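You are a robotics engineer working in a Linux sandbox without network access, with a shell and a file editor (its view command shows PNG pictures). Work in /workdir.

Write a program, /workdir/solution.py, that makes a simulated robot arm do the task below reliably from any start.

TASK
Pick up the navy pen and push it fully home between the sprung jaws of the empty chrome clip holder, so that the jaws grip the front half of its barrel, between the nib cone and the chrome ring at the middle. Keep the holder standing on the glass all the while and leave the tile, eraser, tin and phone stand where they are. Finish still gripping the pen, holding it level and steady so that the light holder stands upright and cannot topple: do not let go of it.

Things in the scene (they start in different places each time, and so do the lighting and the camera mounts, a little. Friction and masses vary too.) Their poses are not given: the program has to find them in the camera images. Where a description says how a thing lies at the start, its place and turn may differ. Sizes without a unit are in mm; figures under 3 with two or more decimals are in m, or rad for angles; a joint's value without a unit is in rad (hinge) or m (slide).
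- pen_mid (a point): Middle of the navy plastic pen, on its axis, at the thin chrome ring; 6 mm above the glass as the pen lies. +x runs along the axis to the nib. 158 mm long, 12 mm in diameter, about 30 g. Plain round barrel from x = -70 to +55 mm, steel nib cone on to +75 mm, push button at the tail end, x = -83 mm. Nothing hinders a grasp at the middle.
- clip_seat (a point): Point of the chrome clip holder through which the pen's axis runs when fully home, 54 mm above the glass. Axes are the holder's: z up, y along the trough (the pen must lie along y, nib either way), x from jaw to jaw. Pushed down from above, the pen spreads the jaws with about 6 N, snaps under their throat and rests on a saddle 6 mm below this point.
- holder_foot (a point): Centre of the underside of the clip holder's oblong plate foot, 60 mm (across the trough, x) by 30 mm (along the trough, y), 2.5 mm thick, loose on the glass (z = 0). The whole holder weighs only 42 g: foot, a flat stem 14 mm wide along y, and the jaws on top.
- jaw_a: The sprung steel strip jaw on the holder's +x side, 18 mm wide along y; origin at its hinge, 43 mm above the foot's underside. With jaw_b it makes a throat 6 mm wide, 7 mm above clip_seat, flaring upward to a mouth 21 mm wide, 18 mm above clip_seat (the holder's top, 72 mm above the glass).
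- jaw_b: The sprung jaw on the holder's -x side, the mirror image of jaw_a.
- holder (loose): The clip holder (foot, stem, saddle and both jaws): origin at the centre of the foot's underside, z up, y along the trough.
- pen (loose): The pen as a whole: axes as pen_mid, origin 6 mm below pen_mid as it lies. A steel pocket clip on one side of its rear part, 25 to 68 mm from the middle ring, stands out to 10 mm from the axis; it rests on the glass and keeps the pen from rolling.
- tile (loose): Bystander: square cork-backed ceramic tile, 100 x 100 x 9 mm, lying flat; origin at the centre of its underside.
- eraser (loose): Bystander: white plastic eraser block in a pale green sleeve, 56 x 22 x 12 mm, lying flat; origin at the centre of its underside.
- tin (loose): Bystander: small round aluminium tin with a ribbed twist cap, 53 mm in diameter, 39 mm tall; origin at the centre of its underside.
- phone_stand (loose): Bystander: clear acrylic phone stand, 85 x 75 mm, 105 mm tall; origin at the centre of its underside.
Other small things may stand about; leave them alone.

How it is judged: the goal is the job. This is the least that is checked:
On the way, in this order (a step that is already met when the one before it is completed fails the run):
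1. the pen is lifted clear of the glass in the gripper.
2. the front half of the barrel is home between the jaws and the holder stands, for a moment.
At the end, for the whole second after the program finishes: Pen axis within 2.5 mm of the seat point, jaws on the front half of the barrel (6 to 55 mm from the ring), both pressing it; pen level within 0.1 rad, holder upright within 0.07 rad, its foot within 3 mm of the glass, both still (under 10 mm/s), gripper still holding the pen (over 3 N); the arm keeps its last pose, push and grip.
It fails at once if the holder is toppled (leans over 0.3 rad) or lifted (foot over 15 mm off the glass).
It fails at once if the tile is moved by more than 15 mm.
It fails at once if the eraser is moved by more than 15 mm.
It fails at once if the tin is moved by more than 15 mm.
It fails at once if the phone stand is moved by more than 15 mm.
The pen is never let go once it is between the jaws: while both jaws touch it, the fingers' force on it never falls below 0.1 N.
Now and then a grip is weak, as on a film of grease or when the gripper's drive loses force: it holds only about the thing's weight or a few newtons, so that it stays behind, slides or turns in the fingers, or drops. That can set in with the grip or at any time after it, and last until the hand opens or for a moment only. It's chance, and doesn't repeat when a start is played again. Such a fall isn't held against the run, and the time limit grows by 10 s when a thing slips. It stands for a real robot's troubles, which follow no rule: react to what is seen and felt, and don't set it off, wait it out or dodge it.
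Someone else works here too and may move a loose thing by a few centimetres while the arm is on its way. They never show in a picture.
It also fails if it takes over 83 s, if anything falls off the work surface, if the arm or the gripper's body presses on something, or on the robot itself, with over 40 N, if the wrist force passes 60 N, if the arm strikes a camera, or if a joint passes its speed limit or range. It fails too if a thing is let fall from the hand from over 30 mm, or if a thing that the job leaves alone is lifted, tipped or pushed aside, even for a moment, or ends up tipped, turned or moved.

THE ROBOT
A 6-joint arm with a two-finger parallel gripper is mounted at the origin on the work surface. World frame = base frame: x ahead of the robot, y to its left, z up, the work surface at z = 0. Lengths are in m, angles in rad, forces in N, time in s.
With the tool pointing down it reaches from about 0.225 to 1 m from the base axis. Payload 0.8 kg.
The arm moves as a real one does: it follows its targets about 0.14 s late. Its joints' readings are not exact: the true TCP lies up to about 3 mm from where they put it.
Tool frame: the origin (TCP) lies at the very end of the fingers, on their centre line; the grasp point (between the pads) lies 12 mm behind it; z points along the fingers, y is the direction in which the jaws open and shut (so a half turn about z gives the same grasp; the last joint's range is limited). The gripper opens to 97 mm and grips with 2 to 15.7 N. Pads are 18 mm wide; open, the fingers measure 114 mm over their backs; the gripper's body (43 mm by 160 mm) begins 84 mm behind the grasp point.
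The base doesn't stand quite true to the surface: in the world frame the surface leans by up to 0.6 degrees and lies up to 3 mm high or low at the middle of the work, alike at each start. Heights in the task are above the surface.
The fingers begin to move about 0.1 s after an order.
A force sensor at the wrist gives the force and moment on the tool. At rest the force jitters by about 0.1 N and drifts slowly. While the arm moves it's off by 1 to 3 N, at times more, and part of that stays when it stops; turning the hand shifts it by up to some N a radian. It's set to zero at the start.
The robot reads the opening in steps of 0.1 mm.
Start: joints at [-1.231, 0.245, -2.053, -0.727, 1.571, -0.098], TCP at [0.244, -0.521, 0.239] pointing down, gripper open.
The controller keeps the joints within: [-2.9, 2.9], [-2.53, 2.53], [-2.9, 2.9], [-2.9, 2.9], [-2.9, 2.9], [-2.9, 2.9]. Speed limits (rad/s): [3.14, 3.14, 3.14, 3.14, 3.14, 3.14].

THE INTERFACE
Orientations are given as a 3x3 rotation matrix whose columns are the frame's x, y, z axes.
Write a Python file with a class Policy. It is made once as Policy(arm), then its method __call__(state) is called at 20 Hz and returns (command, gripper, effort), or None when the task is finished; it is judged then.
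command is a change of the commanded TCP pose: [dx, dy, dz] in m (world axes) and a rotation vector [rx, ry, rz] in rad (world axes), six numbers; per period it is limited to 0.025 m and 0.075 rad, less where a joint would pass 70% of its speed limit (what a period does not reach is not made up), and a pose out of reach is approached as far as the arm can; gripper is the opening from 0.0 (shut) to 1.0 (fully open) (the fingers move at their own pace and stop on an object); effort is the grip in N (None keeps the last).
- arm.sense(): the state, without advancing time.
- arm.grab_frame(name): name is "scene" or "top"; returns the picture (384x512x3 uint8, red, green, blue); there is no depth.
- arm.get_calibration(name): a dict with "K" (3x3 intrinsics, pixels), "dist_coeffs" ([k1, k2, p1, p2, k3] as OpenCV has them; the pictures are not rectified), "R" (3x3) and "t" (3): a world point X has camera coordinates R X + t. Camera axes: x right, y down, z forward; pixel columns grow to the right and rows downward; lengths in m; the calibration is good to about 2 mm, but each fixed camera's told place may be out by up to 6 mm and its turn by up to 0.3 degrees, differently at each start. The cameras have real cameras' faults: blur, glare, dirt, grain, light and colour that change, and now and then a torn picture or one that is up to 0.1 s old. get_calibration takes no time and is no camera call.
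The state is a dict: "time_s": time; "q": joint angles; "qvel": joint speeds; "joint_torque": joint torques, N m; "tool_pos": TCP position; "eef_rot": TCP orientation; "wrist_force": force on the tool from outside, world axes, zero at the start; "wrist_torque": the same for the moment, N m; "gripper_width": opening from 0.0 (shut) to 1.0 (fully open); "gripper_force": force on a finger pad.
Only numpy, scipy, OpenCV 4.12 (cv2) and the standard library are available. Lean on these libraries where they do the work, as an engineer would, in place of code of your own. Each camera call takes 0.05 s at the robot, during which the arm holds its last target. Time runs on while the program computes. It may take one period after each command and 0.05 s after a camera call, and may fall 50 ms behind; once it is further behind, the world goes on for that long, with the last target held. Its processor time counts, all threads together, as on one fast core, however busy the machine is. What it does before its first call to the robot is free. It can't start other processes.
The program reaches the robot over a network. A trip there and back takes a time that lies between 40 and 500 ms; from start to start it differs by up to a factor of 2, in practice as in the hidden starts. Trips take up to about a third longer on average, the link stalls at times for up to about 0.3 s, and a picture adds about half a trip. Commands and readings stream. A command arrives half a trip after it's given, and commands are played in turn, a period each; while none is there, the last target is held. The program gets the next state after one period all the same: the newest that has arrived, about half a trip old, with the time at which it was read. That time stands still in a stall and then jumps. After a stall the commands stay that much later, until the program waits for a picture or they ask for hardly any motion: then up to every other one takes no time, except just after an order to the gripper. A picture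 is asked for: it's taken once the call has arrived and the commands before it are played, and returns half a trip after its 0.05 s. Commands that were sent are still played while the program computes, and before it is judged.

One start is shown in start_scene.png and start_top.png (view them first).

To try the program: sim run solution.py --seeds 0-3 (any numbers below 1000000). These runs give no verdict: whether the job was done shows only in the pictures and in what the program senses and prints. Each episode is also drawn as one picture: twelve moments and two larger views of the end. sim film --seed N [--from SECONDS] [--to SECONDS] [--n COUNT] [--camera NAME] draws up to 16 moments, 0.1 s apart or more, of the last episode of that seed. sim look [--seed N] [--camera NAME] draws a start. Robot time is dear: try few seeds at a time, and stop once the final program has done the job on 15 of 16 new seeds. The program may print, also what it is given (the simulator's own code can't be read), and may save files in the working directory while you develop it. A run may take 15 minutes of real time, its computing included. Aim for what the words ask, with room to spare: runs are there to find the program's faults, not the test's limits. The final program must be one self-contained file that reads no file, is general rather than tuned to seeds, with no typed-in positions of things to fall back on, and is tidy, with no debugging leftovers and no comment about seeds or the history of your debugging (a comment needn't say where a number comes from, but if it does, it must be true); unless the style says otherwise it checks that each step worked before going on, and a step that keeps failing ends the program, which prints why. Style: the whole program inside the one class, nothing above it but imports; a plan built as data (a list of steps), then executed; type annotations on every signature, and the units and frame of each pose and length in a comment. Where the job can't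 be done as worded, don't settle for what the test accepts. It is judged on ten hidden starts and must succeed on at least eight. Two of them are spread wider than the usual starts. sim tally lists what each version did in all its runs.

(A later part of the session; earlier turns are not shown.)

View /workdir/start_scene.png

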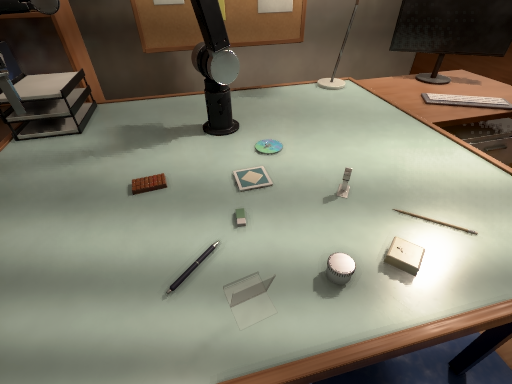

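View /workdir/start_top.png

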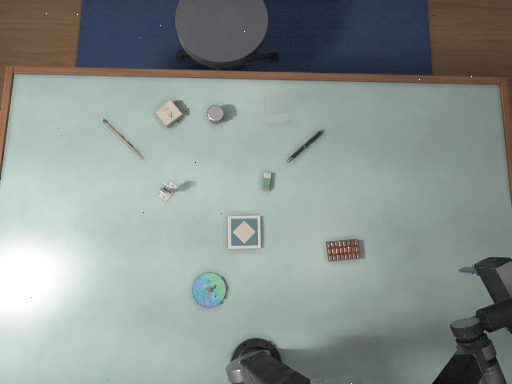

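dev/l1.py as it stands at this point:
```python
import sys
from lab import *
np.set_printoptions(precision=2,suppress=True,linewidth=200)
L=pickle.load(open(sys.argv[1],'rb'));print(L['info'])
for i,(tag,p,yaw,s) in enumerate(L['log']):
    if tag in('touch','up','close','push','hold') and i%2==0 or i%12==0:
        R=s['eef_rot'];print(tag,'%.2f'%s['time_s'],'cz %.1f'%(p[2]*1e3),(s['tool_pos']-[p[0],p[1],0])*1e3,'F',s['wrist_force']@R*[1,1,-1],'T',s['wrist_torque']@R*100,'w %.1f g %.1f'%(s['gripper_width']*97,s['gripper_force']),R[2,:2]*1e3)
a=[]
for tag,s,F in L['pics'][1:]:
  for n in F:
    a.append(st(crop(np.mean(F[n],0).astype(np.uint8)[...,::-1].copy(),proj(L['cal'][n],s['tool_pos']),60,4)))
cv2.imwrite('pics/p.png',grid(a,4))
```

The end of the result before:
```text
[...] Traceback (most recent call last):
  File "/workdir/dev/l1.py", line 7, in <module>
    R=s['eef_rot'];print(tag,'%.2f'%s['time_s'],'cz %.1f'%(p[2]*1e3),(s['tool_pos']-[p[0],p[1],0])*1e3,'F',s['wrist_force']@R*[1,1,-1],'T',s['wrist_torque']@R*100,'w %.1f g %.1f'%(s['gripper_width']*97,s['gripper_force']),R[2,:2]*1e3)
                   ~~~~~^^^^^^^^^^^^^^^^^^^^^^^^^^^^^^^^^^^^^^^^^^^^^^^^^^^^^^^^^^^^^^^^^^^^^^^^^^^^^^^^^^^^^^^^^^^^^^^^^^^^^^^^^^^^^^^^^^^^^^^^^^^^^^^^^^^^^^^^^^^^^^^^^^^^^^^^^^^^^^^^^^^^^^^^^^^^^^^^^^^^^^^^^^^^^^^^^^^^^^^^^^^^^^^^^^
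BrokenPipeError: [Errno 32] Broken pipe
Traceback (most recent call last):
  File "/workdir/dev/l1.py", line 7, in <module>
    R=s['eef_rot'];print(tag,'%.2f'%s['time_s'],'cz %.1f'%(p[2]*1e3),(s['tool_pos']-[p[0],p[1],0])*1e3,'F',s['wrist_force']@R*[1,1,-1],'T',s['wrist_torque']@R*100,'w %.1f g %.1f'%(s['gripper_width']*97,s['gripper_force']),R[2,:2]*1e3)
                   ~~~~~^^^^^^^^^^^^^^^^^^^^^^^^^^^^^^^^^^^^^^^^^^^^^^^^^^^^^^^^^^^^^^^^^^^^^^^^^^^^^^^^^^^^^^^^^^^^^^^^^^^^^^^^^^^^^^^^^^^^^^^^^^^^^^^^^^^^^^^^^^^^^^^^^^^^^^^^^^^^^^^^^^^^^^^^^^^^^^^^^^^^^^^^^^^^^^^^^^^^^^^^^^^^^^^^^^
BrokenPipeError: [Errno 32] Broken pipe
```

```bash
cd /workdir; python3 dev/l1.py logs/e15530894.pk
```

View /workdir/pics/p.png

```text
{'H': {'top': array([0.56, 0.34, 0.  , 0.65, 0.  ]), 'scene': array([0.57, 0.33, 0.  , 0.66, 0.  ])}, 'P': {'top': array([ 0.62, -0.21,  0.01,  1.16,  0.  ]), 'scene': array([ 0.64, -0.22,  0.01,  1.17,  0.  ])}, 'p0': array([0.55, 0.35, 0.1 , 5.37, 0.  ]), 'p1': array([0.55, 0.35, 0.1 , 5.37, 0.  ]), 'h': array([0.57, 0.33, 0.  , 0.66, 0.  ])}
go 0.00 cz 237.6 [ -0.34  -0.27 237.72] F [ 0.  0. -0.] T [-0.21 -1.37 -0.43] w 97.0 g 0.0 [-2.07 -0.21]
go 3.20 cz 223.9 [-45.51 -38.48 238.13] F [ 0.4  -0.59 -0.53] T [-1.01  1.88  0.29] w 67.5 g 0.0 [1.59 0.2 ]
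go 3.80 cz 194.9 [-87.82 -71.91 223.58] F [ 1.07 -1.    0.3 ] T [-2.   -0.87 -1.48] w 43.7 g 0.0 [5.45 1.97]
go 4.38 cz 162.1 [-100.57  -80.8   193.74] F [ 0.24 -1.63  1.82] T [-0.46  0.56 -0.66] w 43.7 g 0.0 [3.08 2.77]
go 5.00 cz 137.0 [-79.6  -59.42 159.2 ] F [-0.77 -0.75  1.3 ] T [ 0.17 -0.33 -2.23] w 43.7 g 0.0 [-1.31 -3.09]
go 5.59 cz 101.5 [-21.6  -13.97 136.79] F [ 2.21 -0.97 -0.44] T [ 0.57  0.97 -3.33] w 43.7 g 0.0 [0.06 0.47]
go 6.17 cz 40.0 [ 5.41 -2.88 88.93] F [ 1.08 -0.81  0.7 ] T [-2.04  1.6  -1.87] w 43.7 g 0.0 [-0.09 12.16]
overpen 7.74 cz 12.0 [-0.26 -0.42 40.46] F [ 1.22 -0.44  0.26] T [-0.56 -0.06 -2.06] w 43.7 g 0.0 [ 0.01 -0.85]
overpen 8.33 cz 12.0 [-1.19  0.51 11.66] F [ 0.9  -0.71  0.03] T [ 0.79  1.24 -2.47] w 43.7 g 0.0 [ 0.04 -4.41]
touch 8.67 cz 11.4 [-0.79  0.34 11.85] F [ 1.15 -0.96  0.2 ] T [ 0.91 -0.14 -2.07] w 43.7 g 0.0 [ 0.02 -2.33]
touch 8.76 cz 10.8 [-0.79  0.34 11.85] F [ 1.15 -0.83  0.26] T [ 0.18  1.46 -2.42] w 43.7 g 0.0 [ 0.02 -2.32]
touch 8.84 cz 10.2 [-0.79  0.34 11.85] F [ 1.12 -0.84  0.24] T [ 0.1   1.5  -2.61] w 43.7 g 0.0 [ 0.02 -2.32]
touch 8.88 cz 9.6 [-0.79  0.34 11.85] F [ 1.09 -0.9   0.21] T [ 0.5   0.2  -3.13] w 43.7 g 0.0 [ 0.02 -2.32]
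touch 9.05 cz 9.0 [-0.75  0.32 11.88] F [ 1.19 -0.71 -0.01] T [ 0.03  1.9  -1.56] w 43.7 g 0.0 [ 0.02 -2.11]
touch 9.13 cz 8.4 [-0.55  0.23 12.04] F [ 1.01 -0.81  0.28] T [ 0.5   0.35 -2.98] w 43.7 g 0.0 [ 0.01 -1.09]
touch 9.26 cz 7.8 [-0.31  0.14 12.14] F [ 1.26 -0.57  0.65] T [-0.53  1.07 -3.17] w 43.7 g 0.0 [0.   0.09]
touch 9.34 cz 7.2 [-0.32  0.13 11.4 ] F [ 1.06 -1.02  0.22] T [-0.01  0.81 -0.81] w 43.7 g 0.0 [ 0.   -0.38]
touch 9.44 cz 6.6 [ 0.1  -0.05 10.8 ] F [ 1.16 -0.92  0.32] T [-0.84  1.25 -2.78] w 43.7 g 0.0 [-0.    0.03]
touch 9.57 cz 6.0 [ 0.22 -0.1   9.96] F [ 1.38 -0.68  0.39] T [ 0.79 -0.04 -1.26] w 43.7 g 0.0 [-0.  0.]
touch 9.62 cz 5.4 [ 0.23 -0.1   9.58] F [ 1.17 -0.7   0.55] T [-0.22  1.82 -1.36] w 43.7 g 0.0 [ 0.   -0.04]
touch 9.75 cz 4.8 [ 0.25 -0.11  8.79] F [ 1.4  -0.78  0.69] T [ 0.96  1.48 -2.26] w 43.7 g 0.0 [ 0.   -0.06]
touch 9.84 cz 4.2 [ 0.26 -0.12  8.24] F [ 1.12 -0.85  0.57] T [ 2.15 -1.27 -2.56] w 43.7 g 0.0 [ 0.   -0.05]
touch 9.94 cz 3.6 [ 0.28 -0.12  7.64] F [ 1.11 -1.04  0.01] T [ 0.09  1.15 -1.  ] w 43.7 g 0.0 [-0.   -0.03]
touch 10.05 cz 3.0 [ 0.28 -0.12  6.99] F [ 1.38 -0.6   0.42] T [-0.77 -0.08 -2.71] w 43.7 g 0.0 [ 0.   -0.02]
touch 10.15 cz 2.4 [ 0.29 -0.13  6.39] F [ 1.14 -0.62  0.54] T [ 0.78  0.06 -2.17] w 43.7 g 0.0 [ 0.   -0.01]
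touch 10.26 cz 1.8 [ 0.29 -0.13  5.75] F [ 1.2  -0.36  0.32] T [-0.91  0.44 -1.83] w 43.7 g 0.0 [ 0.   -0.01]
touch 10.35 cz 1.2 [ 0.29 -0.13  5.19] F [ 1.01 -0.47  0.29] T [-0.86  0.73 -3.81] w 43.7 g 0.0 [ 0. -0.]
touch 10.45 cz 0.6 [ 0.29 -0.13  4.6 ] F [ 1.34 -0.56  0.61] T [-1.38 -0.42 -0.57] w 43.7 g 0.0 [ 0. -0.]
touch 10.56 cz 0.0 [ 0.29 -0.13  3.95] F [ 1.23 -0.59 -0.05] T [ 0.59  0.23 -0.52] w 43.7 g 0.0 [ 0. -0.]
touch 10.67 cz -0.6 [ 0.29 -0.13  3.3 ] F [ 1.34 -0.7   0.18] T [-0.48  0.22  0.1 ] w 43.7 g 0.0 [0. 0.]
touch 10.72 cz -1.2 [ 0.29 -0.13  2.95] F [ 1.19 -0.57 -0.06] T [-0.79  0.98 -1.87] w 43.7 g 0.0 [ 0. -0.]
touch 10.84 cz -1.8 [ 0.29 -0.13  2.25] F [ 1.45 -0.68  0.31] T [ 0.85  2.44 -1.84] w 43.7 g 0.0 [ 0. -0.]
touch 10.97 cz -2.4 [ 0.29 -0.13  1.5 ] F [ 1.47 -0.52  0.38] T [ 1.22 -0.07 -0.86] w 43.7 g 0.0 [0. 0.]
touch 11.06 cz -3.0 [ 0.29 -0.13  0.95] F [ 1.4  -0.79  0.2 ] T [ 1.62  2.14 -2.38] w 43.7 g 0.0 [ 0. -0.]
touch 11.17 cz -3.6 [ 0.29 -0.13  0.3 ] F [ 1.28 -0.36  0.03] T [-0.36 -0.31 -0.87] w 43.7 g 0.0 [ 0. -0.]
touch 11.27 cz -3.6 [ 0.33 -0.15  0.01] F [ 1.09 -5.69  6.19] T [81.36  0.33 -2.97] w 43.7 g 3.2 [-0.03  0.41]
touch 11.37 cz -3.6 [ 0.37 -0.16 -0.02] F [ 1.09 -9.61 10.36] T [149.01  -2.76  -1.9 ] w 43.6 g 5.1 [-0.07  0.79]
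touch 11.45 cz -3.6 [ 0.4  -0.17 -0.06] F [  0.9  -13.12  13.97] T [208.26  -2.89  -0.53] w 43.6 g 7.0 [-0.1   1.14]
touch 11.54 cz -3.6 [ 0.44 -0.19 -0.09] F [  0.81 -17.22  18.18] T [272.52  -3.69  -0.33] w 43.4 g 9.1 [-0.13  1.53]
touch 11.65 cz -3.6 [ 0.48 -0.21 -0.12] F [  0.8  -20.63  21.65] T [331.64  -5.54  -1.44] w 43.4 g 10.8 [-0.16  1.91]
touch 11.77 cz -3.6 [ 0.49 -0.21 -0.13] F [  0.79 -21.28  22.09] T [343.04  -6.16  -0.51] w 43.4 g 11.0 [-0.16  2.02]
touch 11.86 cz -3.6 [ 0.49 -0.21 -0.13] F [  0.79 -21.47  22.11] T [346.46  -6.     0.17] w 43.4 g 11.1 [-0.17  2.04]
touch 11.96 cz -3.6 [ 0.49 -0.21 -0.13] F [  0.75 -21.51  22.17] T [346.61  -5.47  -0.77] w 43.4 g 11.1 [-0.17  2.05]
up 12.03 cz -2.6 [ 0.49 -0.21 -0.13] F [  0.76 -21.36  22.17] T [345.3  -6.5  -1.1] w 43.4 g 11.1 [-0.17  2.05]
up 12.08 cz -0.5 [ 0.49 -0.21 -0.13] F [  0.68 -21.4   22.09] T [347.69  -4.67  -0.32] w 43.4 g 11.1 [-0.17  2.05]
up 12.25 cz 1.3 [ 0.49 -0.21 -0.13] F [  0.84 -21.42  22.11] T [346.53  -5.66  -0.09] w 43.4 g 11.1 [-0.17  2.05]
up 12.37 cz 1.5 [ 0.49 -0.21 -0.12] F [  0.77 -21.54  22.08] T [346.78  -6.08  -0.88] w 43.4 g 11.1 [-0.17  2.05]
up 12.47 cz 1.5 [ 0.49 -0.21 -0.13] F [  0.77 -21.46  22.2 ] T [345.97  -8.08  -1.07] w 43.4 g 11.1 [-0.17  2.05]
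up 12.55 cz 1.5 [ 0.49 -0.21 -0.12] F [  0.77 -21.48  22.18] T [345.57  -5.64  -1.28] w 43.4 g 11.1 [-0.17  2.05]
up 12.66 cz 1.5 [ 0.47 -0.21 -0.12] F [  0.75 -19.52  23.61] T [301.72  -5.26   0.47] w 43.4 g 11.8 [-0.15  1.64]
up 12.75 cz 1.5 [ 0.43 -0.19 -0.09] F [  0.71 -14.59  19.05] T [220.41  -2.65  -2.36] w 43.4 g 9.4 [-0.11  1.17]
up 12.85 cz 1.5 [ 0.42 -0.18 -0.08] F [  1.01 -14.21  19.59] T [212.29  -3.71  -0.61] w 43.4 g 9.7 [-0.11  1.04]
close 12.93 cz 1.5 [ 0.42 -0.18 -0.09] F [  0.94 -14.23  19.62] T [210.61  -3.25  -0.94] w 43.4 g 9.8 [-0.1  1. ]
close 13.00 cz 1.5 [ 0.42 -0.18 -0.09] F [  0.83 -14.08  19.69] T [210.2   -2.48  -1.33] w 43.4 g 9.8 [-0.1   0.99]
close 13.12 cz 1.5 [ 0.42 -0.18 -0.09] F [  1.   -14.08  19.81] T [207.4   -3.37  -1.88] w 43.4 g 9.8 [-0.1   0.99]
close 13.24 cz 1.5 [ 0.42 -0.18 -0.09] F [  0.79 -14.1   19.79] T [209.63  -3.14  -1.06] w 43.4 g 9.8 [-0.1   0.99]
close 13.31 cz 1.5 [ 0.42 -0.18 -0.08] F [  0.89 -14.06  19.76] T [207.94  -3.97  -1.09] w 43.4 g 9.8 [-0.1   0.99]
close 13.41 cz 1.5 [ 0.89 -0.39 -0.01] F [1.06 3.12 3.37] T [-67.13   4.9   -2.52] w 41.8 g 1.3 [0.07 1.84]
close 13.55 cz 1.5 [ 0.94 -0.41 -0.04] F [1.39 1.12 2.2 ] T [-38.79   0.21   0.29] w 23.9 g 0.9 [0.01 0.86]
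close 13.66 cz 1.5 [ 0.86 -0.37 -0.09] F [1.29 2.15 3.23] T [-56.1    2.31  -0.92] w 11.6 g 15.7 [0.02 0.27]
close 13.76 cz 1.5 [ 0.34 -0.15 -0.03] F [1.41 0.02 0.5 ] T [-12.44   0.3   -1.25] w 11.6 g 15.7 [ 0.03 -2.16]
close 13.86 cz 1.5 [ 0.27 -0.12  0.4 ] F [ 1.6  -0.65 -0.96] T [-0.04  1.14 -1.52] w 11.6 g 15.7 [ 0.03 -2.59]
close 13.93 cz 1.5 [ 0.49 -0.21  1.05] F [ 1.44 -0.91 -0.65] T [ 0.81 -0.91 -1.3 ] w 11.6 g 15.7 [ 0.02 -1.6 ]
close 14.04 cz 1.5 [ 0.77 -0.33  1.88] F [ 1.23 -0.61 -0.2 ] T [-0.22  1.   -2.67] w 11.6 g 15.7 [ 0.01 -0.35]
close 14.15 cz 1.5 [ 0.9  -0.49  2.36] F [ 1.51 -0.48 -0.28] T [-0.7   1.74 -2.5 ] w 11.6 g 15.7 [0.01 0.37]
close 14.24 cz 1.5 [ 0.84 -0.9   2.55] F [ 1.51 -0.69 -0.12] T [-0.53  0.24 -0.5 ] w 11.6 g 15.7 [-0.    0.67]
close 14.35 cz 1.5 [ 0.82 -1.07  2.66] F [ 1.32 -0.74 -0.31] T [-0.07  1.17 -2.48] w 11.6 g 15.7 [0.   0.83]
lift 15.90 cz 130.0 [-0.78 -0.44  4.99] F [ 1.22 -0.71 -2.5 ] T [-0.18 -1.08 -2.  ] w 11.6 g 15.7 [ 0.04 -3.98]
lift 16.55 cz 130.0 [  7.27 -72.36 129.02] F [ 0.54 -0.87 -0.93] T [-0.84 -1.94 -2.21] w 11.6 g 15.7 [-0.1  -2.45]
lift 17.12 cz 130.0 [  21.69 -150.95  130.98] F [ 1.12 -0.98 -0.56] T [ 0.06  0.9  -2.16] w 11.6 g 15.7 [-0.52 -0.96]
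lift 17.75 cz 130.0 [  24.17 -159.13  131.12] F [-0.44 -1.47  0.62] T [-2.91 -1.23 -1.98] w 11.6 g 15.7 [-1.14 -0.13]
lift 18.32 cz 130.0 [  15.69 -113.88  134.27] F [ 0.62 -2.28 -0.2 ] T [ 0.17  2.   -1.44] w 11.6 g 15.7 [ 2.54 -2.4 ]
lift 18.87 cz 90.0 [  2.99 -20.51 134.33] F [-0.28 -0.3   1.13] T [ 1.55 -1.84 -0.85] w 11.6 g 15.7 [ 0.84 -3.33]
lift 19.52 cz 90.0 [ 0.98 -0.5  91.18] F [ 0.28 -0.01 -0.69] T [-0.41  0.23  1.3 ] w 11.6 g 15.7 [-0.24  1.35]
hover 22.13 cz 76.0 [-0.6  -1.01 90.56] F [ 0.1  -0.21 -0.6 ] T [0.57 0.9  1.05] w 11.6 g 15.7 [-0.05  0.28]
hover 22.73 cz 76.0 [-0.04 -0.72 76.7 ] F [-0.21 -0.35 -0.16] T [ 0.36  1.83 -0.91] w 11.6 g 15.7 [-0.08  0.45]
push 22.93 cz 75.8 [-0.01 -0.7  76.73] F [-0.25 -0.61 -0.07] T [ 0.13  0.76 -1.11] w 11.6 g 15.7 [-0.05  0.31]
push 24.89 cz 75.2 [-0.35 -0.17 76.73] F [-0.39 -0.41  0.11] T [-0.69  0.71 -0.12] w 11.6 g 15.7 [-0.05  0.3 ]
push 24.98 cz 74.8 [-0.35 -0.17 76.73] F [-0.42 -0.52  0.01] T [ 0.62  1.03 -0.9 ] w 11.6 g 15.7 [-0.05  0.31]
push 25.07 cz 74.2 [-0.35 -0.17 76.73] F [-0.27 -0.47  0.05] T [ 1.98  1.72 -0.66] w 11.6 g 15.7 [-0.05  0.31]
push 25.18 cz 73.8 [-0.44 -0.22 76.32] F [-0.26 -0.71  0.18] T [ 0.42 -0.91 -0.64] w 11.6 g 15.7 [-0.16  0.91]
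push 25.29 cz 73.2 [-0.42 -0.21 75.69] F [-0.27 -0.67  0.27] T [-0.03  0.81 -0.71] w 11.6 g 15.7 [-0.17  1.03]
push 25.38 cz 72.8 [-0.36 -0.18 75.38] F [-0.42 -0.51 -0.09] T [0.28 0.86 0.76] w 11.6 g 15.7 [-0.14  0.85]
push 25.45 cz 72.2 [-0.3  -0.15 75.19] F [-0.14 -0.4  -0.03] T [-0.05  1.2  -0.36] w 11.6 g 15.7 [-0.11  0.63]
push 25.57 cz 71.8 [-0.2  -0.1  74.76] F [-0.27 -0.48 -0.04] T [-0.52  0.61 -1.85] w 11.6 g 15.7 [-0.05  0.29]
push 25.66 cz 71.2 [-0.15 -0.07 74.43] F [-0.09 -0.47 -0.22] T [ 0.16  0.37 -0.73] w 11.6 g 15.7 [-0.02  0.13]
push 25.77 cz 70.8 [-0.08 -0.03 73.96] F [-0.24 -0.69 -0.22] T [ 1.5   1.09 -1.35] w 11.6 g 15.7 [ 0.01 -0.05]
push 25.89 cz 70.2 [-0.01  0.01 73.4 ] F [-0.28 -0.73 -0.29] T [ 0.24 -0.43  0.28] w 11.6 g 15.7 [ 0.04 -0.2 ]
push 25.98 cz 69.7 [ 0.04  0.03 72.99] F [-0.14 -0.64 -0.22] T [ 2.59 -0.17 -2.73] w 11.6 g 15.7 [ 0.06 -0.31]
push 26.08 cz 69.2 [ 0.09  0.06 72.53] F [ 0.3  -0.69 -0.18] T [-0.37  1.51 -3.19] w 11.6 g 15.7 [ 0.07 -0.41]
push 26.18 cz 68.7 [ 0.14  0.09 72.09] F [-0.03 -0.43 -0.4 ] T [ 0.07 -0.37  0.12] w 11.6 g 15.7 [ 0.09 -0.52]
push 26.26 cz 68.2 [ 0.18  0.11 71.75] F [ 0.11 -0.63 -0.46] T [-0.12  0.46 -0.87] w 11.6 g 15.7 [ 0.1  -0.59]
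push 26.38 cz 67.7 [ 0.23  0.13 71.28] F [-0.07 -0.39 -0.35] T [ 1.39  0.71 -0.68] w 11.6 g 15.7 [ 0.12 -0.67]
push 26.47 cz 67.2 [ 0.27  0.16 70.97] F [-0.11 -0.44 -0.58] T [ 0.01  1.07 -0.88] w 11.6 g 15.7 [ 0.14 -0.8 ]
push 26.56 cz 66.7 [ 0.31  0.18 70.56] F [ 0.1  -0.12 -0.65] T [ 0.53  0.63 -0.93] w 11.6 g 15.7 [ 0.15 -0.87]
push 26.68 cz 66.2 [ 0.37  0.2  70.01] F [ 0.19 -0.17 -0.15] T [-0.16  0.25 -1.18] w 11.6 g 15.7 [ 0.17 -0.96]
push 26.79 cz 65.7 [ 0.42  0.23 69.46] F [ 0.04 -0.22 -0.06] T [ 1.34 -0.2  -0.5 ] w 11.6 g 15.7 [ 0.18 -1.06]
push 26.80 cz 65.2 [ 0.42  0.23 69.42] F [0.16 0.01 0.04] T [ 0.77  1.09 -1.2 ] w 11.6 g 15.7 [ 0.19 -1.07]
push 26.95 cz 64.7 [ 0.49  0.27 68.72] F [-0.04 -0.41 -0.12] T [ 1.87 -0.49 -0.29] w 11.6 g 15.7 [ 0.21 -1.21]
push 27.02 cz 64.2 [ 0.53  0.29 68.37] F [-0.1  -0.45 -0.26] T [ 0.14  1.1  -0.81] w 11.6 g 15.7 [ 0.22 -1.28]
push 27.18 cz 63.7 [ 0.    0.01 67.37] F [ 0.04  0.02 -0.33] T [-0.32  0.6   0.21] w 11.6 g 15.7 [ 0.03 -0.19]
push 27.26 cz 63.2 [-0.14 -0.07 66.99] F [ 0.17 -0.15 -0.34] T [-0.28 -0.09 -1.67] w 11.6 g 15.7 [-0.    0.05]
push 27.31 cz 62.7 [-0.14 -0.07 66.77] F [ 0.19 -0.21 -0.41] T [ 1.02 -0.17  0.32] w 11.6 g 15.7 [-0.    0.03]
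push 27.48 cz 62.2 [-0.12 -0.05 65.96] F [-0.08 -0.24 -0.47] T [-0.64  0.39  0.43] w 11.6 g 15.7 [ 0.   -0.01]
push 27.58 cz 61.7 [-0.12 -0.05 65.42] F [-0.23 -0.26 -0.31] T [ 0.57 -0.7   0.12] w 11.6 g 15.7 [-0.  0.]
push 27.68 cz 61.2 [-0.12 -0.05 64.95] F [ 0.29 -0.32 -0.09] T [-0.42  0.34 -0.09] w 11.6 g 15.7 [-0.    0.01]
push 27.77 cz 60.7 [-0.12 -0.05 64.46] F [-0.13 -0.24 -0.01] T [ 1.47  0.99 -0.54] w 11.6 g 15.7 [0.   0.01]
push 27.88 cz 60.2 [-0.12 -0.05 63.96] F [-0.15 -0.36 -0.38] T [ 1.92  0.65 -1.06] w 11.6 g 15.7 [0. 0.]
push 27.97 cz 59.7 [ 0.05 -0.32 63.5 ] F [-0.27 -0.51 -0.24] T [0.82 0.44 0.06] w 11.6 g 15.7 [ 0. -0.]
push 28.07 cz 59.2 [ 0.23 -0.59 62.96] F [ 0.15 -0.69 -0.16] T [ 1.96  2.46 -2.07] w 11.6 g 15.7 [ 0. -0.]
push 28.18 cz 58.7 [ 0.26 -0.64 62.42] F [-0.06 -0.54 -0.2 ] T [ 0.84 -0.25 -0.4 ] w 11.6 g 15.7 [ 0.   -0.01]
push 28.23 cz 58.2 [ 0.25 -0.64 62.17] F [ 0.26 -0.61 -0.31] T [-0.49 -0.86 -0.18] w 11.6 g 15.7 [0.01 0.01]
push 28.34 cz 57.7 [ 0.25 -0.65 61.63] F [ 0.39 -0.66 -0.24] T [-0.21  0.92 -0.26] w 11.6 g 15.7 [0.01 0.01]
push 28.49 cz 57.2 [ 0.33 -0.61 60.96] F [ 0.46 -0.34  0.9 ] T [-4.61  0.63  0.15] w 11.6 g 15.7 [ 0.07 -0.29]
push 28.57 cz 56.7 [ 0.45 -0.55 60.75] F [ 0.28 -0.08  1.47] T [-3.57  1.25 -0.13] w 11.6 g 15.7 [ 0.18 -0.84]
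push 28.68 cz 56.2 [ 0.54 -0.5  60.4 ] F [ 0.18 -0.19  1.6 ] T [-1.07  4.    0.16] w 11.6 g 15.7 [ 0.26 -1.17]
push 28.77 cz 55.7 [ 0.56 -0.49 59.94] F [ 0.16 -0.48  2.13] T [-1.71  4.55  0.55] w 11.6 g 15.7 [ 0.26 -1.14]
push 28.88 cz 55.2 [ 0.59 -0.48 59.34] F [ 0.17 -0.29  2.54] T [-0.15  5.06 -1.11] w 11.6 g 15.7 [ 0.27 -1.14]
push 28.99 cz 54.7 [ 0.63 -0.46 58.81] F [-0.02 -0.52  2.74] T [-2.36  5.85 -0.72] w 11.6 g 15.7 [ 0.29 -1.2 ]
push 29.03 cz 54.2 [ 0.64 -0.46 58.61] F [ 0.11 -0.59  3.06] T [-1.8   7.11 -1.26] w 11.6 g 15.7 [ 0.29 -1.2 ]
push 29.19 cz 53.7 [ 0.64 -0.46 57.75] F [-0.28 -0.52  2.75] T [-2.97  7.58 -0.95] w 11.6 g 15.7 [ 0.27 -1.  ]
push 29.24 cz 53.2 [ 0.63 -0.47 57.46] F [-0.39 -0.57  2.45] T [-0.4   7.33 -2.37] w 11.6 g 15.7 [ 0.25 -0.87]
push 29.39 cz 52.7 [ 0.58 -0.49 56.54] F [-0.24 -0.5   2.32] T [-2.23  6.13 -0.67] w 11.6 g 15.7 [ 0.16 -0.47]
push 29.47 cz 52.2 [ 0.19 -0.69 55.86] F [-0.12 -0.77  1.81] T [ 5.66  7.17 -1.74] w 11.6 g 15.7 [0.02 0.33]
push 29.58 cz 51.7 [-0.06 -0.82 55.04] F [ 0.26 -0.96  1.42] T [ 4.64  4.24 -0.42] w 11.6 g 15.7 [-0.12  0.96]
push 29.69 cz 51.2 [-0.09 -0.83 54.46] F [-0.   -0.91  0.91] T [ 4.38  4.26 -1.2 ] w 11.6 g 15.7 [-0.16  1.1 ]
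push 29.77 cz 50.7 [-0.12 -0.84 54.06] F [-0.16 -0.38  0.68] T [ 3.35  2.51 -0.66] w 11.6 g 15.7 [-0.19  1.2 ]
push 29.83 cz 50.2 [-0.14 -0.85 53.71] F [-0.   -0.48  0.43] T [1.88 1.26 0.12] w 11.6 g 15.7 [-0.2   1.26]
push 29.93 cz 49.7 [-0.16 -0.86 53.2 ] F [ 0.14 -0.46 -0.1 ] T [2.36 1.12 0.03] w 11.6 g 15.7 [-0.23  1.32]
push 30.06 cz 49.2 [-0.15 -0.85 52.59] F [ 0.03 -0.33 -0.07] T [ 0.67  0.5  -0.43] w 11.6 g 15.7 [-0.23  1.28]
push 30.18 cz 48.7 [-0.1  -0.82 52.04] F [-0.4  -0.17 -0.58] T [0.75 0.85 0.37] w 11.6 g 15.7 [-0.19  1.06]
push 30.27 cz 48.2 [-0.04 -0.8  51.7 ] F [-0.11 -0.56 -0.52] T [-0.28 -0.24 -0.09] w 11.6 g 15.7 [-0.16  0.86]
push 30.38 cz 47.7 [ 0.01 -0.77 51.24] F [-0.17 -0.66 -0.41] T [-0.53  0.11  0.22] w 11.6 g 15.7 [-0.12  0.64]
push 30.48 cz 47.2 [ 0.05 -0.74 50.75] F [-0.23 -0.91 -0.63] T [-0.12  1.   -1.21] w 11.6 g 15.7 [-0.1  0.5]
push 30.59 cz 46.7 [ 0.09 -0.73 50.24] F [-0.04 -0.76 -0.67] T [ 1.3   0.25 -0.56] w 11.6 g 15.7 [-0.09  0.41]
push 30.65 cz 46.2 [ 0.11 -0.71 49.98] F [-0.4  -0.7  -0.38] T [ 0.19 -1.55 -0.97] w 11.6 g 15.7 [-0.07  0.32]
push 30.74 cz 45.7 [ 0.13 -0.7  49.54] F [-0.42 -0.48 -0.72] T [ 0.27 -2.21 -1.09] w 11.6 g 15.7 [-0.06  0.26]
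push 30.89 cz 45.2 [ 0.17 -0.68 48.82] F [-0.15 -0.56 -0.27] T [ 0.63  0.58 -1.49] w 11.6 g 15.7 [-0.04  0.18]
push 30.98 cz 44.7 [ 0.19 -0.67 48.41] F [ 0.19 -0.65 -0.74] T [ 0.48  0.25 -0.44] w 11.6 g 15.7 [-0.03  0.13]
push 31.09 cz 44.2 [ 0.21 -0.66 47.85] F [ 0.02 -0.69 -0.7 ] T [-0.59 -1.3  -0.58] w 11.6 g 15.7 [-0.03  0.08]
push 31.18 cz 43.7 [ 0.25 -0.64 47.43] F [-0.22 -0.54 -0.24] T [-0.99 -1.35 -1.9 ] w 11.6 g 15.7 [-0.   -0.07]
push 31.28 cz 43.2 [ 0.44 -0.55 47.22] F [-0.03 -0.04  1.52] T [-4.33 -0.   -0.78] w 11.6 g 15.7 [ 0.17 -0.9 ]
push 31.38 cz 42.7 [ 0.57 -0.48 47.03] F [-0.17  0.22  2.88] T [-7.86  0.53 -0.11] w 11.6 g 15.7 [ 0.29 -1.51]
push 31.45 cz 42.2 [ 0.67 -0.42 46.85] F [-0.38  0.67  4.21] T [-12.58   0.62   0.13] w 11.6 g 15.7 [ 0.37 -2.  ]
push 31.57 cz 41.7 [ 0.85 -0.32 46.52] F [-0.48  0.81  6.25] T [-18.03   0.2    0.8 ] w 11.6 g 15.7 [ 0.52 -2.77]
push 31.68 cz 41.2 [ 1.04 -0.24 46.34] F [-0.62  0.98  7.45] T [-22.71   4.97   2.32] w 11.6 g 15.7 [ 0.73 -3.64]
push 31.78 cz 40.7 [ 1.2  -0.13 46.11] F [-0.96  0.92  8.51] T [-20.76  -0.14   2.12] w 11.6 g 15.7 [ 0.82 -4.48]
push 31.88 cz 40.2 [ 1.29 -0.05 45.84] F [-1.39  0.82  8.75] T [-19.02  -6.45   1.43] w 11.6 g 15.7 [ 0.77 -4.96]
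hold 31.94 cz 40.0 [ 1.33 -0.01 45.61] F [-1.7   0.84  8.98] T [-18.71  -8.64   1.48] w 11.6 g 15.7 [ 0.8  -5.23]
hold 32.02 cz 40.0 [ 1.38  0.03 45.32] F [-1.75  0.59  9.21] T [-15.99 -13.36  -0.09] w 11.6 g 15.7 [ 0.75 -5.48]
hold 32.11 cz 40.0 [ 1.44  0.06 44.95] F [-1.59  0.6   9.45] T [-16.59 -11.46   2.36] w 11.6 g 15.7 [ 0.86 -5.71]
hold 32.28 cz 40.0 [ 1.5   0.1  44.17] F [-1.51  0.63  9.84] T [-14.51 -12.2    0.38] w 11.6 g 15.7 [ 0.85 -5.98]
hold 32.38 cz 40.0 [ 1.54  0.12 43.77] F [-1.66  0.21  9.52] T [-15.09 -10.16   0.53] w 11.6 g 15.7 [ 0.9  -6.14]
hold 32.47 cz 40.0 [ 1.55  0.14 43.36] F [-1.9   0.5  10.09] T [-14.23 -12.76   2.63] w 11.6 g 15.7 [ 0.89 -6.17]
hold 32.58 cz 40.0 [ 1.55  0.14 43.12] F [-1.78  0.35  9.92] T [-10.13 -16.78   2.32] w 11.6 g 15.7 [ 0.83 -6.17]
hold 32.68 cz 40.0 [ 1.56  0.15 43.1 ] F [-1.92  0.62 10.  ] T [-13.61 -15.34   1.39] w 11.6 g 15.7 [ 0.85 -6.22]
hold 32.77 cz 40.0 [ 1.56  0.15 43.1 ] F [-2.06  0.64 10.01] T [-12.25 -14.36  -0.5 ] w 11.6 g 15.7 [ 0.85 -6.23]
hold 32.88 cz 40.0 [ 1.56  0.15 43.1 ] F [-2.    0.67 10.14] T [-12.28 -15.61   0.78] w 11.6 g 15.7 [ 0.85 -6.23]
hold 32.98 cz 40.0 [ 1.56  0.15 43.1 ] F [-1.81  0.59 10.12] T [-12.54 -15.55   1.83] w 11.6 g 15.7 [ 0.85 -6.23]
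hold 35.02 cz 40.0 [ 1.56  0.15 43.1 ] F [-1.89  0.7  10.12] T [-13.63 -15.6    2.53] w 11.6 g 15.7 [ 0.85 -6.23]
```

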